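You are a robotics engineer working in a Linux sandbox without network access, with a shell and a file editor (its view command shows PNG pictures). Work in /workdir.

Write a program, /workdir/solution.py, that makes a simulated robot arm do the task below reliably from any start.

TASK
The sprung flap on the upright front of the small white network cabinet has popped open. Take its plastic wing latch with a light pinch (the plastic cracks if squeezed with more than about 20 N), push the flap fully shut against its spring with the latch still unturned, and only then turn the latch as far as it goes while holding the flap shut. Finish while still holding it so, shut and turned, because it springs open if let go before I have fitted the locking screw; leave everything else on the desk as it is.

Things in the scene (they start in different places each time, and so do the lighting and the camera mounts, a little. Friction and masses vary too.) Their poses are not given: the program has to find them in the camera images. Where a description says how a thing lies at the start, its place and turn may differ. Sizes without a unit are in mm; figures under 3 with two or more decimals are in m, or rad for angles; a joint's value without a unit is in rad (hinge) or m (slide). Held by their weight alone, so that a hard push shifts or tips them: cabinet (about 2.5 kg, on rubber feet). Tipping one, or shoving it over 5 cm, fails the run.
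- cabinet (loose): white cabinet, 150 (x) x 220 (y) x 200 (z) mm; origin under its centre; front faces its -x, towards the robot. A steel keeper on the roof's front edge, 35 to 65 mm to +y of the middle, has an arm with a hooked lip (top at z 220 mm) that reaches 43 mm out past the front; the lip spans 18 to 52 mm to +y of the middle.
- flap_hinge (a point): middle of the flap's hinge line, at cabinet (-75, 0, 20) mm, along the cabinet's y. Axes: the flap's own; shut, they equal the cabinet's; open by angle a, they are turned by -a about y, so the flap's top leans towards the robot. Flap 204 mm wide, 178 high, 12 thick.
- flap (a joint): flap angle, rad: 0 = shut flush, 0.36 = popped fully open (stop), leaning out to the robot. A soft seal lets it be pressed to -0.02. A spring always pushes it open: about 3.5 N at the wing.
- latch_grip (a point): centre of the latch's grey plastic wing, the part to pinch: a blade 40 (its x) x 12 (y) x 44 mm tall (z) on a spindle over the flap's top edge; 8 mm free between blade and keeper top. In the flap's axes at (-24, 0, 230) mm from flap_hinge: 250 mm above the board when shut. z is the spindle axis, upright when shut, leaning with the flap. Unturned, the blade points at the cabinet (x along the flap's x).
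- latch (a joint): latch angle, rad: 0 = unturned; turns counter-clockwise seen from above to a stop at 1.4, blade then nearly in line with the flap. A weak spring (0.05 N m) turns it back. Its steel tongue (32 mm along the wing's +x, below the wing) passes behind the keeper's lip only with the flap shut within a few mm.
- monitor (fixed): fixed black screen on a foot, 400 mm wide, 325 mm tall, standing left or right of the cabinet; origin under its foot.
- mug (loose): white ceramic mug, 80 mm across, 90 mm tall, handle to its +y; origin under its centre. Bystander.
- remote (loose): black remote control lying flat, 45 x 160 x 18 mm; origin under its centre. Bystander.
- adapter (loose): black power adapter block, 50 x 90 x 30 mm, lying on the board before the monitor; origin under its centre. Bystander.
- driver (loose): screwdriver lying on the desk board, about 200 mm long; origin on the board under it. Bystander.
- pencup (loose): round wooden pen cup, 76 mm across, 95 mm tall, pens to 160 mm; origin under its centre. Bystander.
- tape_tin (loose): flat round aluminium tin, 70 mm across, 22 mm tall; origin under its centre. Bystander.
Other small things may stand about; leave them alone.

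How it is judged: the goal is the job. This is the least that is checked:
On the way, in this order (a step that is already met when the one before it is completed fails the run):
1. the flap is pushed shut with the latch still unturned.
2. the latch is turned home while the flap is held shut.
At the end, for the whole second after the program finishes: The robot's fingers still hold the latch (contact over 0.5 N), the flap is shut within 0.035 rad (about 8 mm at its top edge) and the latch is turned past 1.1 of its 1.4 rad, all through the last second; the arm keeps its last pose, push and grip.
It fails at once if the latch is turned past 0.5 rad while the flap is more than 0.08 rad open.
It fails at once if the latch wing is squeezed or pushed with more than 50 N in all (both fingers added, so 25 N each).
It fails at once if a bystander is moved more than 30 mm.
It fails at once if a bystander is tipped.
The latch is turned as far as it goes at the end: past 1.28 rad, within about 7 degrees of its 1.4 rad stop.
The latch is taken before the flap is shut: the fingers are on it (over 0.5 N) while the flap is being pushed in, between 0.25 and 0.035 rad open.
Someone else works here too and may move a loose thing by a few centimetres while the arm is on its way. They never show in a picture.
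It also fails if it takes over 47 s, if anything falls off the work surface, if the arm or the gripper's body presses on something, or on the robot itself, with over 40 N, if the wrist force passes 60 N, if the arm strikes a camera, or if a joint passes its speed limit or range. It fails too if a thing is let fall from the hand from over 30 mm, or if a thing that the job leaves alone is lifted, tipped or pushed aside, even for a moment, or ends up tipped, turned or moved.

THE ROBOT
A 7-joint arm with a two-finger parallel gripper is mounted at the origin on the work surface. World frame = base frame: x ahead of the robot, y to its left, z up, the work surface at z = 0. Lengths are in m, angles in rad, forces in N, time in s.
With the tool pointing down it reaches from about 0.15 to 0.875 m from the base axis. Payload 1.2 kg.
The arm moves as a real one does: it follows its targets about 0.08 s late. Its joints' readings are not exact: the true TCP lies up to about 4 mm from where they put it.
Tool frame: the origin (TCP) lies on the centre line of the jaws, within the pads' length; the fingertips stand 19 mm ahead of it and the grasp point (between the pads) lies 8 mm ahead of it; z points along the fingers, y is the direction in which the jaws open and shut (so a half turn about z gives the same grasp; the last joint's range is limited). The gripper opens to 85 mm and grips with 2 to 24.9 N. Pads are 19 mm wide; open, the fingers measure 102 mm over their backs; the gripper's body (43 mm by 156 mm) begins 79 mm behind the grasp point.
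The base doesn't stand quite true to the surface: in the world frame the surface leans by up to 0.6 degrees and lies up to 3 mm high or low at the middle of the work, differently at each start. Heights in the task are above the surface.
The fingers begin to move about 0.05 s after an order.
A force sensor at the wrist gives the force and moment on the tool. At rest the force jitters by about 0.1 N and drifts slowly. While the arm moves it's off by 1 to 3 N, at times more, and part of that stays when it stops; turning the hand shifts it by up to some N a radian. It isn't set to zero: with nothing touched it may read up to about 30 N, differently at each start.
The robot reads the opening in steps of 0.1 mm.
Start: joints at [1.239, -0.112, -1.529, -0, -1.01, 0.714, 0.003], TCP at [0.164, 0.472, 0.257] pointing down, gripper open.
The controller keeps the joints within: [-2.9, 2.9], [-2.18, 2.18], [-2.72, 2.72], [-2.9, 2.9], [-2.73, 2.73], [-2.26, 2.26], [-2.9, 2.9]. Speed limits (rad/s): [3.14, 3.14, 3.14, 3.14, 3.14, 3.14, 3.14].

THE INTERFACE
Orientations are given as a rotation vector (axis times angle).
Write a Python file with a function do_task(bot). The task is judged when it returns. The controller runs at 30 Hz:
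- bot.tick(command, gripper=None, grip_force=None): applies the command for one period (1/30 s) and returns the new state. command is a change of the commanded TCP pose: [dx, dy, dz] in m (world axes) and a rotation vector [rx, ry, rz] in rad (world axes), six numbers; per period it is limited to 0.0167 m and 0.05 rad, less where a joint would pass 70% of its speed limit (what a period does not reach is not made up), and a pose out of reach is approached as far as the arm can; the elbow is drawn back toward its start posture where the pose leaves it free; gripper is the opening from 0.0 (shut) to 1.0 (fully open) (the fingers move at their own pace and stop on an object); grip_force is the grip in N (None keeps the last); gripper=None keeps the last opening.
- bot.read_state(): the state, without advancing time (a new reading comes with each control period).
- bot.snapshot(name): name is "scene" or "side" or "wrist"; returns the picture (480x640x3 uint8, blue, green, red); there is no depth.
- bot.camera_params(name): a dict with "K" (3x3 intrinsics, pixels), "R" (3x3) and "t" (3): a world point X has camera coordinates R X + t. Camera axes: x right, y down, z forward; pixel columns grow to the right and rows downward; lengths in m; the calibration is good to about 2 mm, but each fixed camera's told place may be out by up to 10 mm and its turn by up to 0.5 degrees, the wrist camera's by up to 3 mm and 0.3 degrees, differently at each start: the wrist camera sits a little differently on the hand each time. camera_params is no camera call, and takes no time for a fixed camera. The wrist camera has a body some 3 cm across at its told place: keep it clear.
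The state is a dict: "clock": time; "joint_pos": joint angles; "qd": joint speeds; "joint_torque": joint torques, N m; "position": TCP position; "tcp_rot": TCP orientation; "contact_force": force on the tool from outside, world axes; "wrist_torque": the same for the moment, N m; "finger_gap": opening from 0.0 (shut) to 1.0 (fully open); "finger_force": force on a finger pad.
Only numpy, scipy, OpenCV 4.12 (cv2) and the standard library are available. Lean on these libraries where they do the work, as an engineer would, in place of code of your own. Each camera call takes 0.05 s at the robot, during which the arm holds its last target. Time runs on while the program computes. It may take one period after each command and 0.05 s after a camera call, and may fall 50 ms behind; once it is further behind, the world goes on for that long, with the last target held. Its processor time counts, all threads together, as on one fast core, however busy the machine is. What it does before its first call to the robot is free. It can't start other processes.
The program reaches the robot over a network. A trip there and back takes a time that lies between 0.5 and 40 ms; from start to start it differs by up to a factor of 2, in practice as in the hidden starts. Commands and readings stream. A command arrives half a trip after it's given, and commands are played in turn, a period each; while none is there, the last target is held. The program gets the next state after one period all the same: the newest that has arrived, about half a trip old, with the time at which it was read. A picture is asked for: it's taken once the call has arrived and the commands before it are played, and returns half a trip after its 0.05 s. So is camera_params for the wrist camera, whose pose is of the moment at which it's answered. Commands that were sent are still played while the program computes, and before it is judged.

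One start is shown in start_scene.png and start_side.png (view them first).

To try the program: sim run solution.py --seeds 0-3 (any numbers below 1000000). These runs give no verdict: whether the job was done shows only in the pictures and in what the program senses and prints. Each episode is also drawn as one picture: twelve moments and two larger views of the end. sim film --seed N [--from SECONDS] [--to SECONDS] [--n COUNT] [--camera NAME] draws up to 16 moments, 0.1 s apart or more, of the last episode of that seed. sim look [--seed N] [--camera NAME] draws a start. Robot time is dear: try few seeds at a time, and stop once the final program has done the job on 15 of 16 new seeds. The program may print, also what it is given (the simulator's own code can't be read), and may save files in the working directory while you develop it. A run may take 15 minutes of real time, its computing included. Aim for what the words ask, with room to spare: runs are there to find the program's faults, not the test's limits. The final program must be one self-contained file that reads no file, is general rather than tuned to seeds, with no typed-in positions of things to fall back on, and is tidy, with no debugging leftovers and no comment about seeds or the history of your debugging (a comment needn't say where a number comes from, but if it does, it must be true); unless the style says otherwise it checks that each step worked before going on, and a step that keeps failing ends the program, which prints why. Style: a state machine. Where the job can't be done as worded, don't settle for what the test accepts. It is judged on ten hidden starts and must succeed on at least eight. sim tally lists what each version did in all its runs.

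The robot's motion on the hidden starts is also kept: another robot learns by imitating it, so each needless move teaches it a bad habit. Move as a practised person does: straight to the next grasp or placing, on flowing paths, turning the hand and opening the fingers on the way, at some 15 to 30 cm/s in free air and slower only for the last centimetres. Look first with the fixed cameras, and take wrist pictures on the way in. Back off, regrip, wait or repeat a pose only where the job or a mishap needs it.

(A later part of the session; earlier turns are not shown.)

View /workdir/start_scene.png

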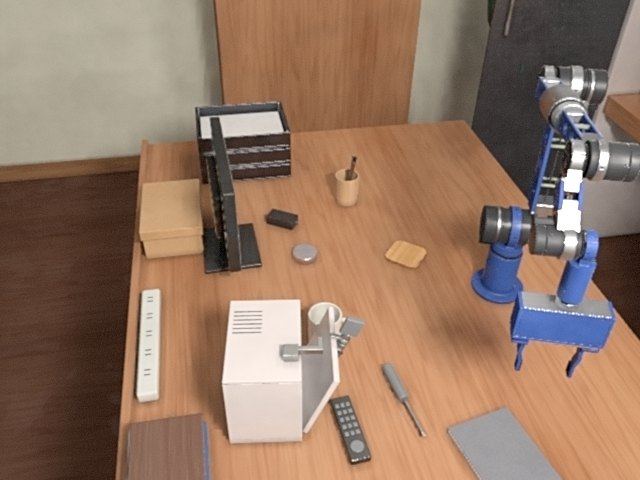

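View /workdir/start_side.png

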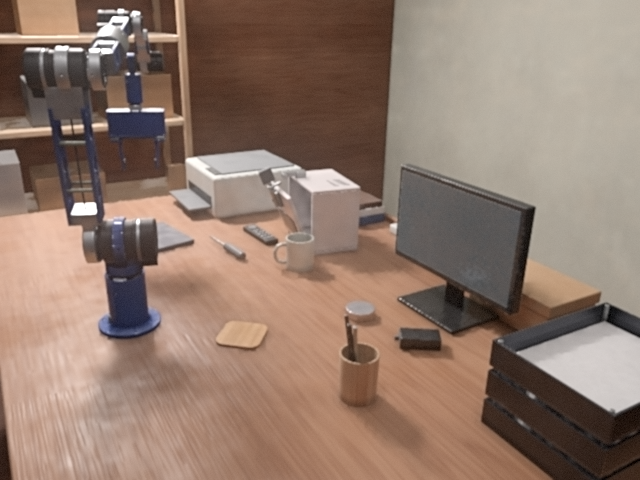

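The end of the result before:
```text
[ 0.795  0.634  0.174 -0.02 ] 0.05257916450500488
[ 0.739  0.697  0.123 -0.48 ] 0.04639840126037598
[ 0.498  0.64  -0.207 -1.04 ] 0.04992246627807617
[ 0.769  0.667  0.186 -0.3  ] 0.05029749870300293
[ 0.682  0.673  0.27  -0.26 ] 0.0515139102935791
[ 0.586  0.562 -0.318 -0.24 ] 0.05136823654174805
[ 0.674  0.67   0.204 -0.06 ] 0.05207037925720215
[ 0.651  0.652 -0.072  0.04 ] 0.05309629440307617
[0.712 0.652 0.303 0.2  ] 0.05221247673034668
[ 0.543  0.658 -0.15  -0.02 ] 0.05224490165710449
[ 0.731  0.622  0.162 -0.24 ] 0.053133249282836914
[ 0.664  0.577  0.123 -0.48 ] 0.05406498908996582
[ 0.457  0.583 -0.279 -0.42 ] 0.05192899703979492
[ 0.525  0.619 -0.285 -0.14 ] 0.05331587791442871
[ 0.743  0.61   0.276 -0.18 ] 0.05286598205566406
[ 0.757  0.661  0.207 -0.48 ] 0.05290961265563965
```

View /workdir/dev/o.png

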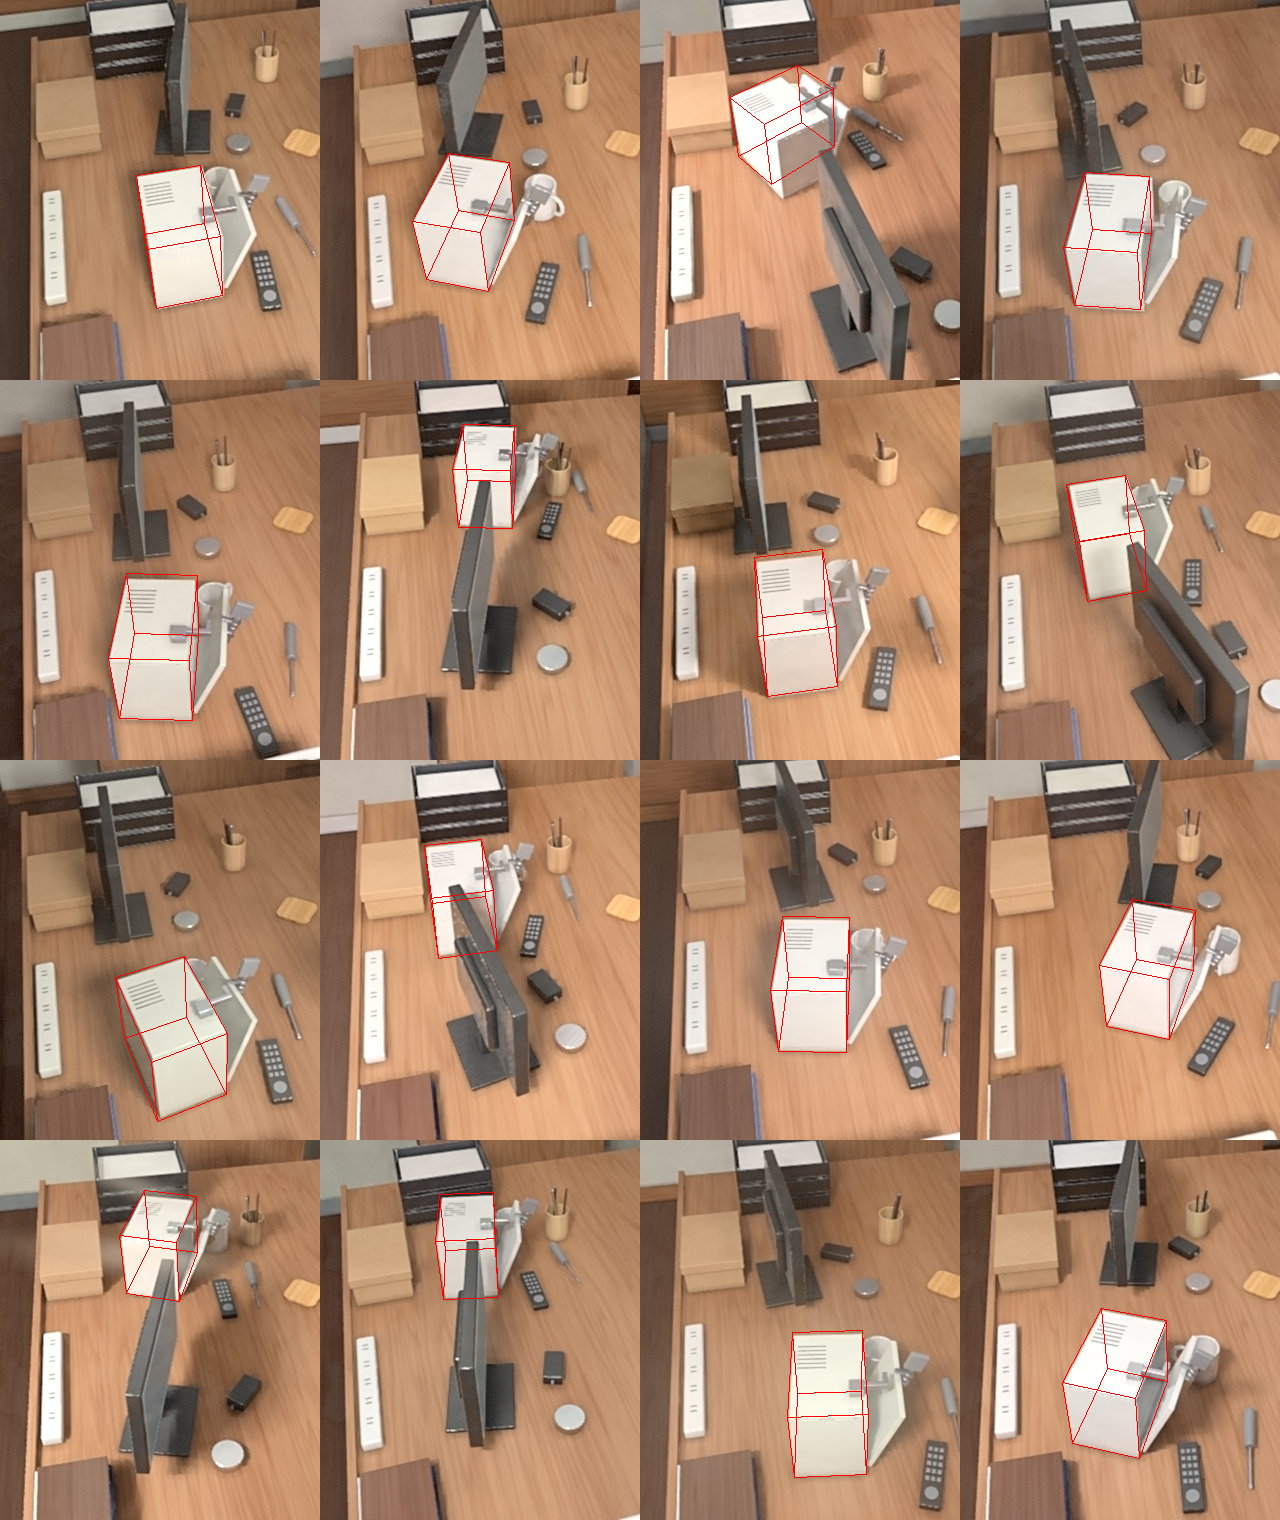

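```bash
cd /workdir; (sed '/^if __name__/,$d' dev/coarse.py; cat <<'E'
def do_task(bot):
    d={'shots':[]}
    st=d['state']=bot.read_state()
    for n in ('scene','side','wrist'):
        d[n]=bot.snapshot(n); d[n+'_p']=bot.camera_params(n)
    s,x,y,a=coarse(d['scene'],d['scene_p']); d['coarse']=(x,y,a); print(s,x,y,a)
    Rc=Rot.from_rotvec([0,0,a]);Rf=Rc*Rot.from_rotvec([0,-.36,0])
    W=np.array([x,y,0])+Rc.apply([-.075,0,.02])+Rf.apply([-.024,0,.23])
    Rg=Rf*Rot.from_rotvec([0,np.pi,0])
    p=st['position'].copy();R=Rot.from_rotvec(st['tcp_rot'])
    log=[]
    def go(p1,R1,T,lift=0):
        nonlocal p,R
        p0=p.copy();R0=R;rv=(R1*R0.inv()).as_rotvec();n=int(T*30)
        for i in range(1,n+9):
            u=min(1,i/n);u=u*u*(3-2*u)
            q=p0+(p1-p0)*u+np.array([0,0,lift*4*u*(1-u)]);Q=Rot.from_rotvec(rv*u)*R0
            s=bot.tick(np.r_[q-p,(Q*R.inv()).as_rotvec()]);p=q;R=Q
            log.append((s,p,R.as_rotvec()))
        im=bot.snapshot('wrist');d['shots'].append((im,bot.camera_params('wrist'),bot.read_state()))
        print(np.round(s['position']-p,4),np.round((Rot.from_rotvec(s['tcp_rot'])*R.inv()).as_rotvec(),4),np.round(s['joint_pos'],2),np.round(s['contact_force'],1))
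    go(W+Rf.apply([0,0,.16]),Rg,2.8,.03)
    go(W+Rf.apply([0,0,.10]),Rg,.6)
    go(W+Rf.apply([0,0,.055]),Rg,.6)
    go(W+Rf.apply([-.06,0.03,.08]),Rg*Rot.from_rotvec([0,-.3,0]),.8)
    d['log']=log
    pickle.dump(d,open('data/fly_%d.pkl'%int(y*1000),'wb'))
E
) > dev/fly.py; sim run dev/fly.py --seeds 2,5; ls data pics
```

```text
seed 2: ran (7.63 s, 0.05 s of it while the program computed)
  peaks (forces smoothed over 0.04 s; joint_speed as a share of its limit): {'wrist_N': 1.35, 'joint_speed': 0.22}
  printed:
    0.738774897168494 0.6970000000000004 0.12300000000000065 -0.4800000000000002
    [0.0014 0.0021 0.0047] [-0.0075 -0.008  -0.0017] [ 0.69 -0.14 -1.37 -0.35 -0.99  0.75  1.09] [ -3.7  -5.1 -16.2]
    [0.0021 0.0021 0.0044] [-0.0076 -0.0087 -0.0011] [ 0.65 -0.13 -1.48 -0.34 -0.96  0.67  1.08] [ -3.7  -4.8 -16.1]
    [0.0028 0.0002 0.0044] [-0.0073 -0.0087 -0.0048] [ 0.62 -0.11 -1.54 -0.33 -0.93  0.61  1.08] [ -3.8  -4.9 -16.1]
    [0.0011 0.004  0.0042] [-0.0076 -0.008   0.0028] [ 0.98 -0.17 -1.7  -0.67 -0.95  0.58  1.45] [ -3.8  -5.2 -16.3]
seed 5: ran (7.62 s, 0.06 s of it while the program computed)
  peaks (forces smoothed over 0.04 s; joint_speed as a share of its limit): {'wrist_N': 1.16, 'joint_speed': 0.68}
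  printed:
    0.5907901922344334 0.5920000000000003 -0.3809999999999998 -0.22000000000000028
    [0.0023 0.0009 0.0023] [-0.0022 -0.0053 -0.0047] [-0.91 -0.35 -1.55  0.23 -1.02  0.64 -0.64] [  4.  -14.2  -1.7]
    [0.0036 0.0009 0.0021] [-0.0031 -0.0065 -0.002 ] [-0.88 -0.33 -1.64  0.22 -0.98  0.56 -0.63] [  4.4 -14.4  -1.9]
    [0.0033 0.0006 0.0021] [-0.0035 -0.0065 -0.0025] [-0.85 -0.31 -1.7   0.21 -0.94  0.5  -0.63] [  4.4 -14.2  -1.9]
    [ 0.0021 -0.0007  0.0023] [-0.0032 -0.0061 -0.0056] [-1.16 -0.69 -2.05  0.53 -1.01  0.37 -0.93] [  2.2 -13.6  -2.6]
seed 2 drawn, picture: /workdir/pics/film_6_2.png
seed 5 drawn, picture: /workdir/pics/film_6_5.png
2 run
data:
fly_-380.pkl
fly_123.pkl
start_1799223844209.pkl
start_1799223844230.pkl
start_1799223844240.pkl
start_1799223844964.pkl

pics:
film_6_2.png
film_6_5.png
look_1.png
look_10.png
look_11.png
look_12.png
look_13.png
look_14.png
look_15.png
look_16.png
look_17.png
look_18.png
look_19.png
look_2.png
look_20.png
look_21.png
look_22.png
look_23.png
look_24.png
look_25.png
look_26.png
look_27.png
look_28.png
look_3.png
look_4.png
look_5.png
look_6.png
look_7.png
look_8.png
look_9.png
```

```bash
cd /workdir; python3 -c "
import cv2,numpy as np,pickle
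D=[pickle.load(open('data/fly_%s.pkl'%n,'rb')) for n in('123','-380')]
cv2.imwrite('dev/o.png',np.vstack([np.hstack([d['shots'][i][0] for d in D]) for i in range(4)]))
"
```

View /workdir/dev/o.png

View /workdir/pics/film_6_5.png

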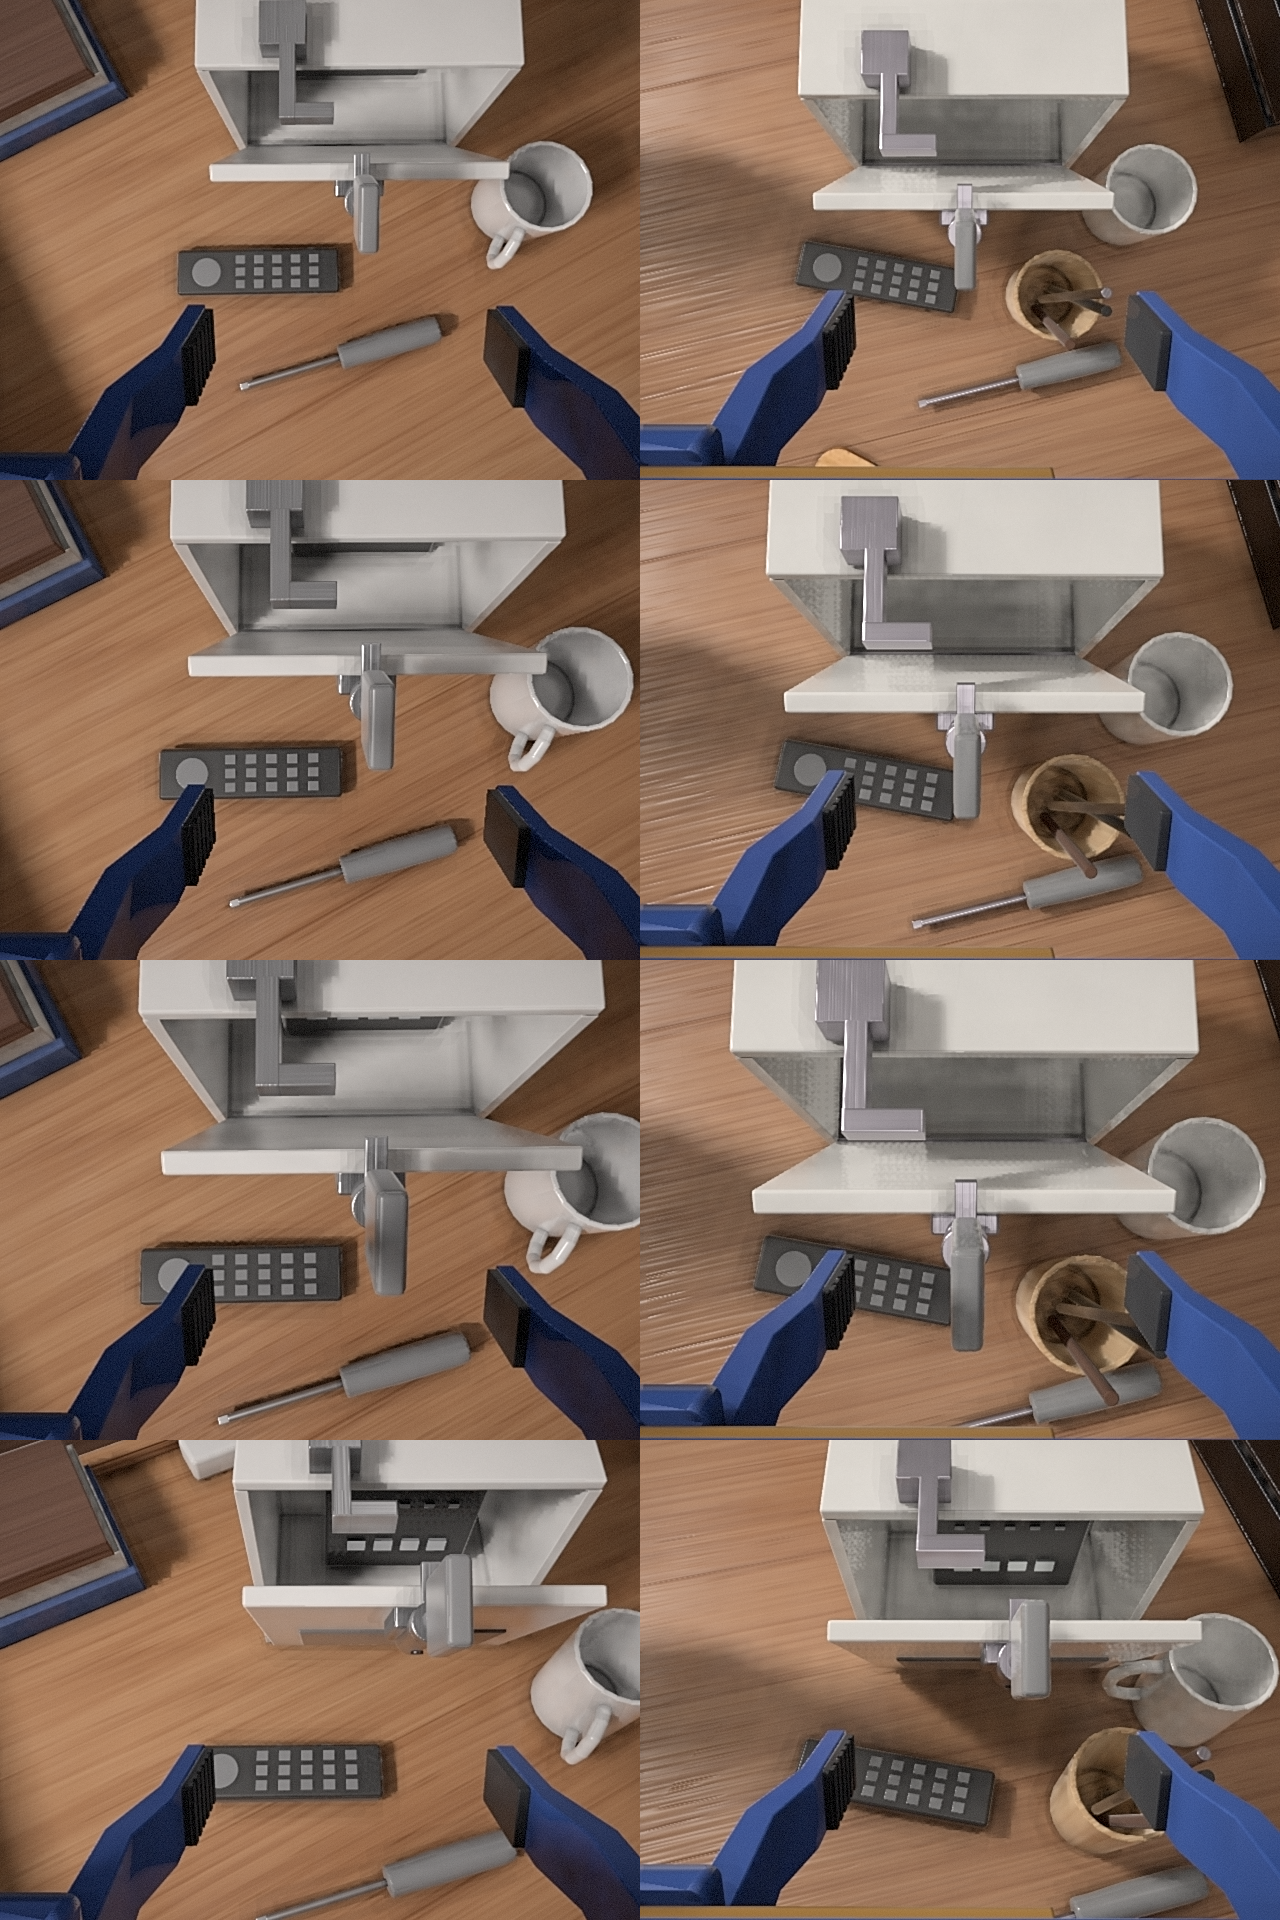

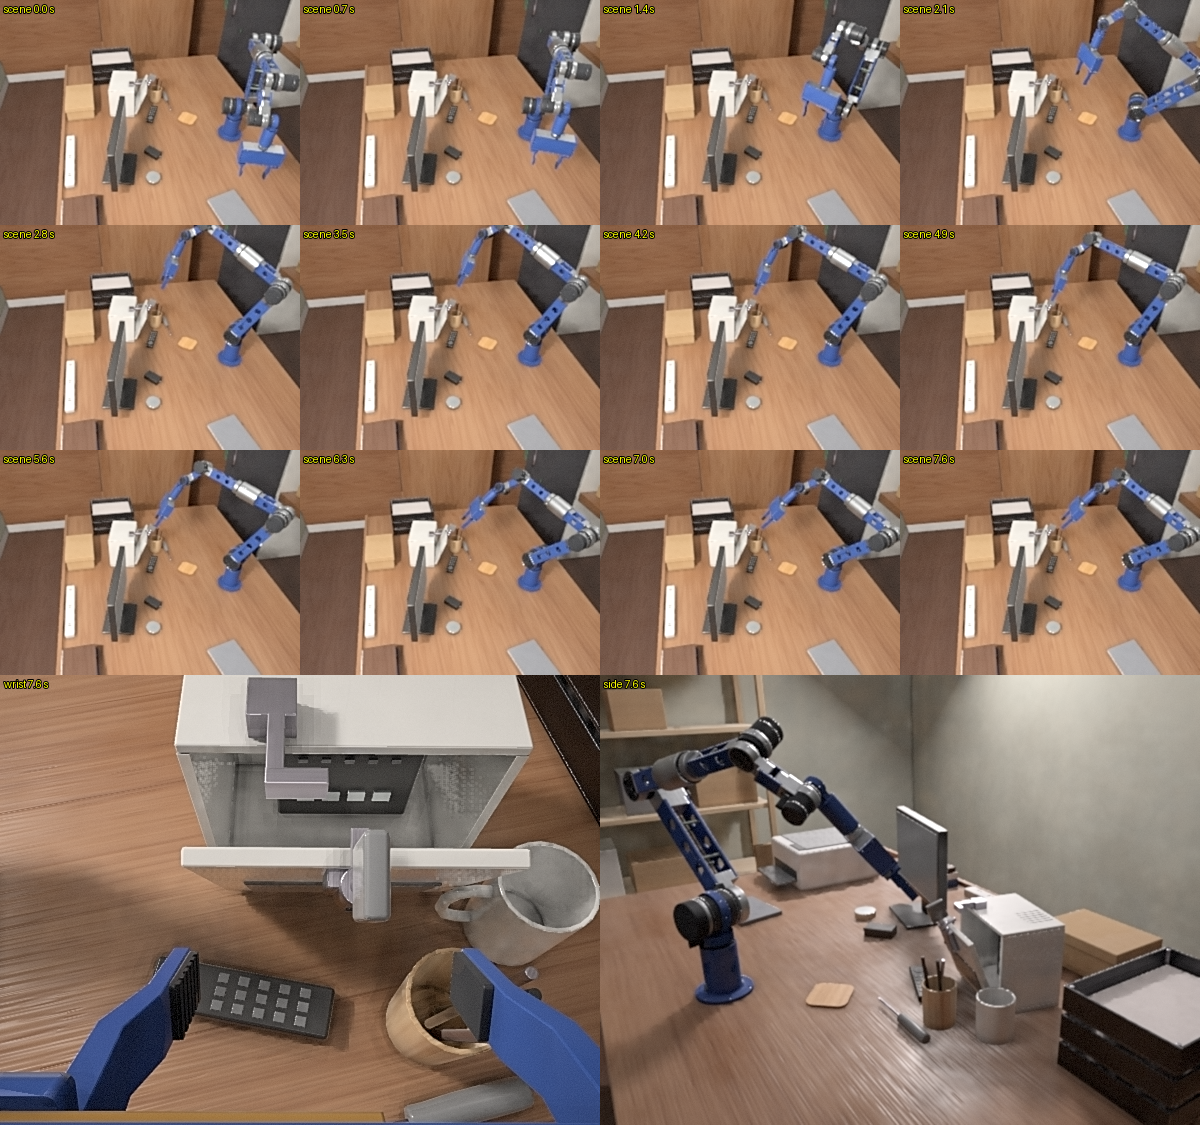

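```bash
cd /workdir; cat > dev/t1.py <<'E'
import cv2,numpy as np,pickle,glob
from scipy.spatial.transform import Rotation as Rot
D=[pickle.load(open(f,'rb')) for f in sorted(glob.glob('data/*.pkl'))]
rows=[]
def mount(p,s):
    Rt=Rot.from_rotvec(s['tcp_rot']).as_matrix()
    return p['R']@Rt, p['R']@s['position']+p['t']
for d in D:
    R,t=mount(d['wrist_p'],d['state']);print(np.round(-R.T@t*1000,2),np.round(Rot.from_matrix(R).as_rotvec(),4))
    for im,p,s in d.get('shots',[]):
        R2,t2=mount(p,s);print('   ',np.round(-R2.T@t2*1000,2),np.round(Rot.from_matrix(R2).as_rotvec(),4))
    im=cv2.resize(d['wrist'],None,fx=3,fy=3,interpolation=cv2.INTER_CUBIC)
    K=p=d['wrist_p']['K']
    for sy in(-1,1):
      for x in(-.0095,.0095):
        for z in(.019,-.003):
            c=K@(R@[x,sy*.0425,z]+t);cv2.circle(im,tuple(((c[:2]/c[2]+.5)*3).astype(int)),3,(0,255,0),-1)
    rows.append(np.hstack([im[810:1380,300:720],im[810:1380,1380:1800]]))
cv2.imwrite('dev/o.png',np.vstack([np.hstack(rows[i:i+2]) for i in(0,2,4)]))
E
python3 dev/t1.py
```

View /workdir/dev/o.png

```text
[ -66.36    9.01 -131.82] [ 0.2007 -0.1979  1.5592]
    [ -66.34    9.01 -131.8 ] [ 0.2007 -0.198   1.5592]
    [ -66.35    9.01 -131.79] [ 0.2007 -0.198   1.5592]
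    [ -66.35    9.01 -131.82] [ 0.2006 -0.198   1.5592]
    [ -66.35    9.   -131.82] [ 0.2007 -0.198   1.5592]
[ -66.24    8.98 -131.75] [ 0.201  -0.1984  1.5591]
    [ -66.33    9.   -131.79] [ 0.2006 -0.198   1.5592]
    [ -66.35    9.02 -131.81] [ 0.2006 -0.198   1.5593]
    [ -66.34    8.98 -131.79] [ 0.2006 -0.1981  1.5592]
    [ -66.3     9.07 -131.82] [ 0.2007 -0.1979  1.5593]
[ -66.26    9.03 -131.76] [ 0.201  -0.1983  1.5592]
[ -66.24    8.98 -131.75] [ 0.201  -0.1984  1.5591]
[ -66.38    8.98 -131.84] [ 0.2004 -0.1978  1.5592]
[ -66.25    9.02 -131.72] [ 0.201  -0.1984  1.5592]
```

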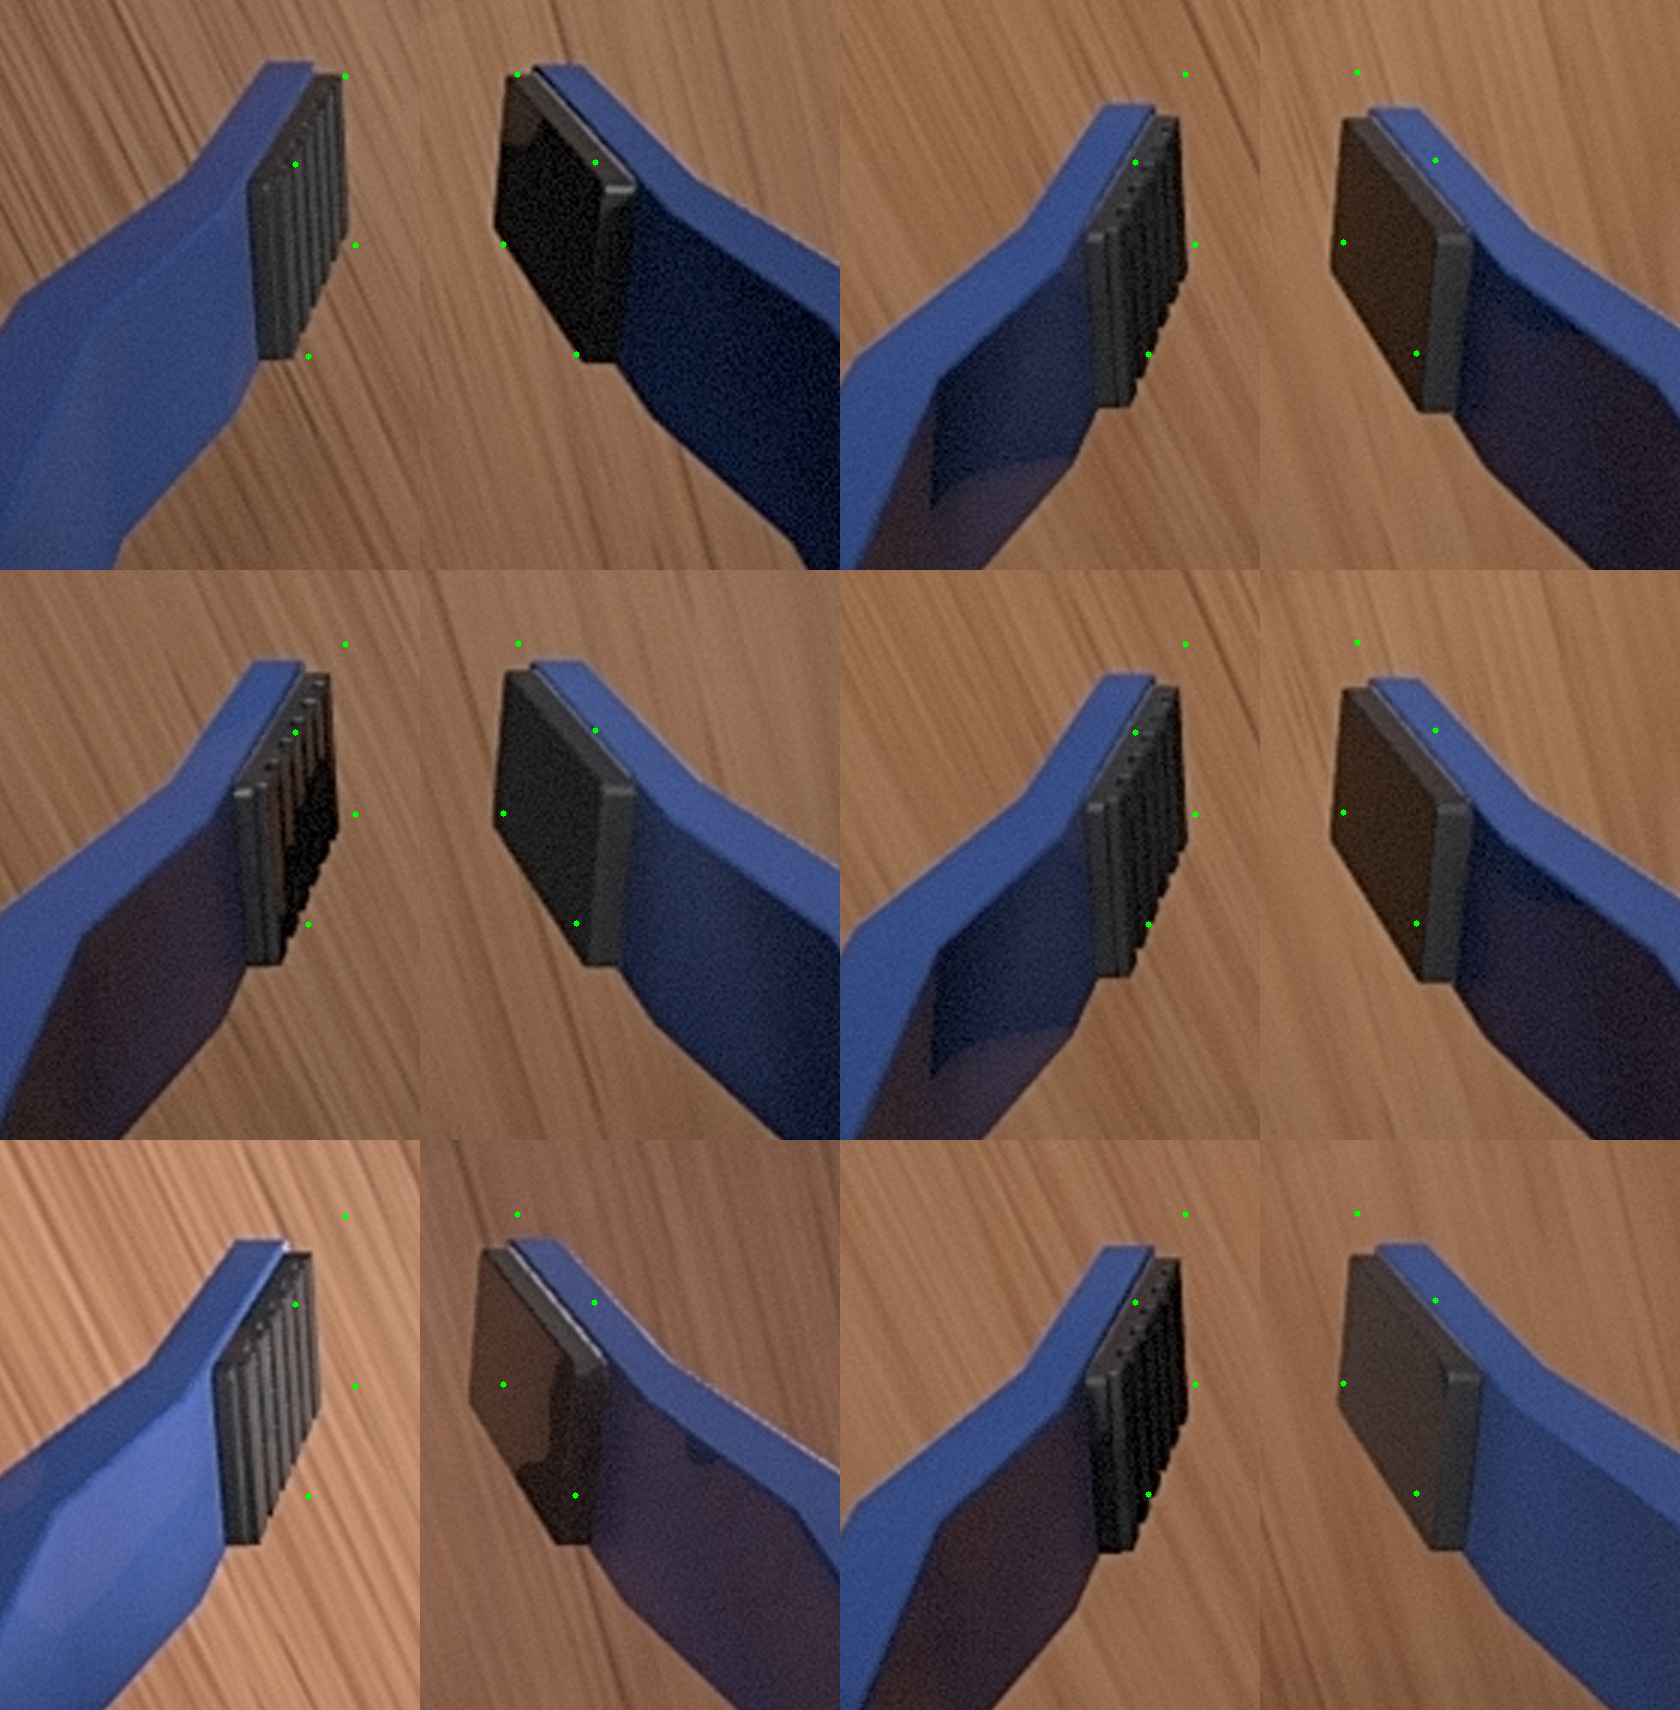

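```bash
cd /workdir; cat > dev/t2.py <<'E'
import cv2,numpy as np,pickle,glob
from scipy.spatial.transform import Rotation as Rot
from scipy.optimize import least_squares
D=[pickle.load(open(f,'rb')) for f in sorted(glob.glob('data/*.pkl'))]
def mount(p,s):
    Rt=Rot.from_rotvec(s['tcp_rot']).as_matrix()
    return p['R']@Rt, p['R']@s['position']+p['t']
R0,t0=mount(*D[0]['shots'][1][1:]);K=D[0]['wrist_p']['K']
def segs(g):
    w,z0,z1,zt,wf,hl=g; h=.0425;S=[]
    for s,hh in((1,h+hl),(-1,h)):
        L=[((-w,hh,z1),(w,hh,z1)),((w,hh,z1),(w,hh,z0)),((w,hh+.0005,z0),(w,hh+.003,z0)),((-w,hh+.0025,z1),(-w,hh+.0005,z1)),((-wf,h+.008,zt),(-wf,h+.004,zt))]
        for a,b in L:
            a=np.array(a)*[1,s,1];b=np.array(b)*[1,s,1]
            S.append((a,b) if s>0 else (b,a))
    return np.array(S)
def pts(S,n=8):
    u=np.linspace(.12,.88,n)[None,:,None]
    return (S[:,:1]*(1-u)+S[:,1:]*u).reshape(-1,3),np.repeat(S[:,1]-S[:,0],n,0)
def pr(X,c):
    Y=(Rot.from_rotvec(c[3:]).apply(X)+c[:3])@R0.T+t0
    return Y[:,:2]/Y[:,2:]*K[0,0]+K[:2,2]
def meas(ch,u,n,r):
    s=np.arange(-r,r+.1,.5);P=(u[:,None]+n[:,None]*s[None,:,None]).astype(np.float32)
    v=cv2.remap(ch,P[...,0],P[...,1],cv2.INTER_LINEAR);g=v[:,2:]-v[:,:-2];i=g[:,1:-1].argmax(1)+1;k=np.arange(len(i))
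    a,b,c=g[k,i-1],g[k,i],g[k,i+1];o=np.clip(.5*(a-c)/np.minimum(a-2*b+c,-1e-3),-1,1)
    return u+n*(s[i+1]+.5*o)[:,None]
g=np.array([.0085,-.002,.018,.019,.0095,0]);C=np.zeros((len(D),6))
CH=[cv2.GaussianBlur(d['wrist'][...,2].astype(np.float32),(0,0),.8) for d in D]
def nrm(g,c):
    X,T=pts(segs(g));u=pr(X,c);t=pr(X+T*.01,c)-u;t/=np.linalg.norm(t,axis=1)[:,None];return u,np.c_[t[:,1],-t[:,0]]
for j,ch in enumerate(CH):
    best=-1e9
    for dx in np.arange(-.007,.007,.0005):
        for dy in np.arange(-.007,.007,.0005):
            c=np.array([dx,dy,0,0,0,0]);u,n=nrm(g,c);a=(u+2*n).astype(int);b=(u-2*n).astype(int)
            s=np.mean(ch[a[:,1],a[:,0]]-ch[b[:,1],b[:,0]])
            if s>best:best=s;C[j]=c
for r in(5,3,2,2):
    M=[]
    for ch,c in zip(CH,C):
        u,n=nrm(g,c);M.append((meas(ch,u,n,r),n))
    def f(v):
        g=v[:6];C=v[6:].reshape(-1,6);X,_=pts(segs(g))
        return np.concatenate([((pr(X,c)-m)*n).sum(1) for c,(m,n) in zip(C,M)]+[C[:,3:].ravel()/.003*.3,[(g[1]+g[2]-.016)*1e5,(g[3]-.019)*1e5,g[5]*1e3]])
    o=least_squares(f,np.r_[g,C.ravel()],loss='soft_l1',f_scale=.4,x_scale=.001);g=o.x[:6];C=o.x[6:].reshape(-1,6)
    print(np.round(g*1000,2),np.std(o.fun))
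print(np.round(C*1000,2));print(np.round(o.fun[:80*len(D)].reshape(len(D),10,8).mean(2),2))
rows=[]
for d,c in zip(D,C):
    im=cv2.resize(d['wrist'],None,fx=3,fy=3,interpolation=cv2.INTER_CUBIC)
    for u in nrm(g,c)[0]: cv2.circle(im,tuple(((u+.5)*3).astype(int)),1,(0,255,0),-1)
    rows.append(np.hstack([im[840:1260,450:720],im[840:1260,1380:1650]]))
cv2.imwrite('dev/o.png',np.vstack([np.hstack(rows[i:i+3]) for i in(0,3)]))
cv2.imwrite('dev/o2.png',np.vstack([cv2.resize(d['shots'][2][0][:400,60:620],None,fx=2.5,fy=2.5,interpolation=cv2.INTER_CUBIC) for d in D[:2]]))
E
python3 dev/t2.py
```

View /workdir/dev/o.png

View /workdir/dev/o2.png

```text
[ 8.6  -2.56 18.56 19.    9.59 -0.04] 1.1480555666190042
[ 8.580e+00 -2.580e+00  1.858e+01  1.900e+01  9.610e+00 -1.000e-02] 0.7723059672331427
[ 8.6  -2.56 18.56 19.    9.6   0.  ] 0.5360751889873386
[ 8.61 -2.54 18.54 19.    9.61  0.  ] 0.5300644077331581
[[ -0.6    0.79   1.76   1.07   6.66   3.59]
 [  3.9    1.04   1.02  -0.31  -0.71   4.75]
 [  1.59   1.14  -0.93 -12.97 -11.83   4.7 ]
 [  3.9    1.04   1.02  -0.31  -0.71   4.75]
 [  2.81   3.63   0.16   0.45  -2.11   0.37]
 [  2.91   0.73   0.12   2.5   30.95  -1.62]]
[[ 0.11 -0.14  0.51  0.26 -0.16 -0.02  0.07 -0.01 -0.08  0.17]
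 [ 0.13 -0.19  0.13  0.13 -0.15 -0.14  0.13 -0.33 -0.19  0.17]
 [-0.16  0.08 -0.61  0.02 -0.34 -0.02 -0.03  0.45 -0.23  0.38]
 [ 0.13 -0.19  0.13  0.13 -0.15 -0.14  0.13 -0.33 -0.19  0.17]
 [ 0.17 -0.22  0.43  0.26 -0.16 -0.18  0.17 -0.91 -0.35  0.13]
 [ 0.34 -0.37  0.7   0.35 -0.06  0.08  0.02 -0.25 -0.09  0.06]]
```

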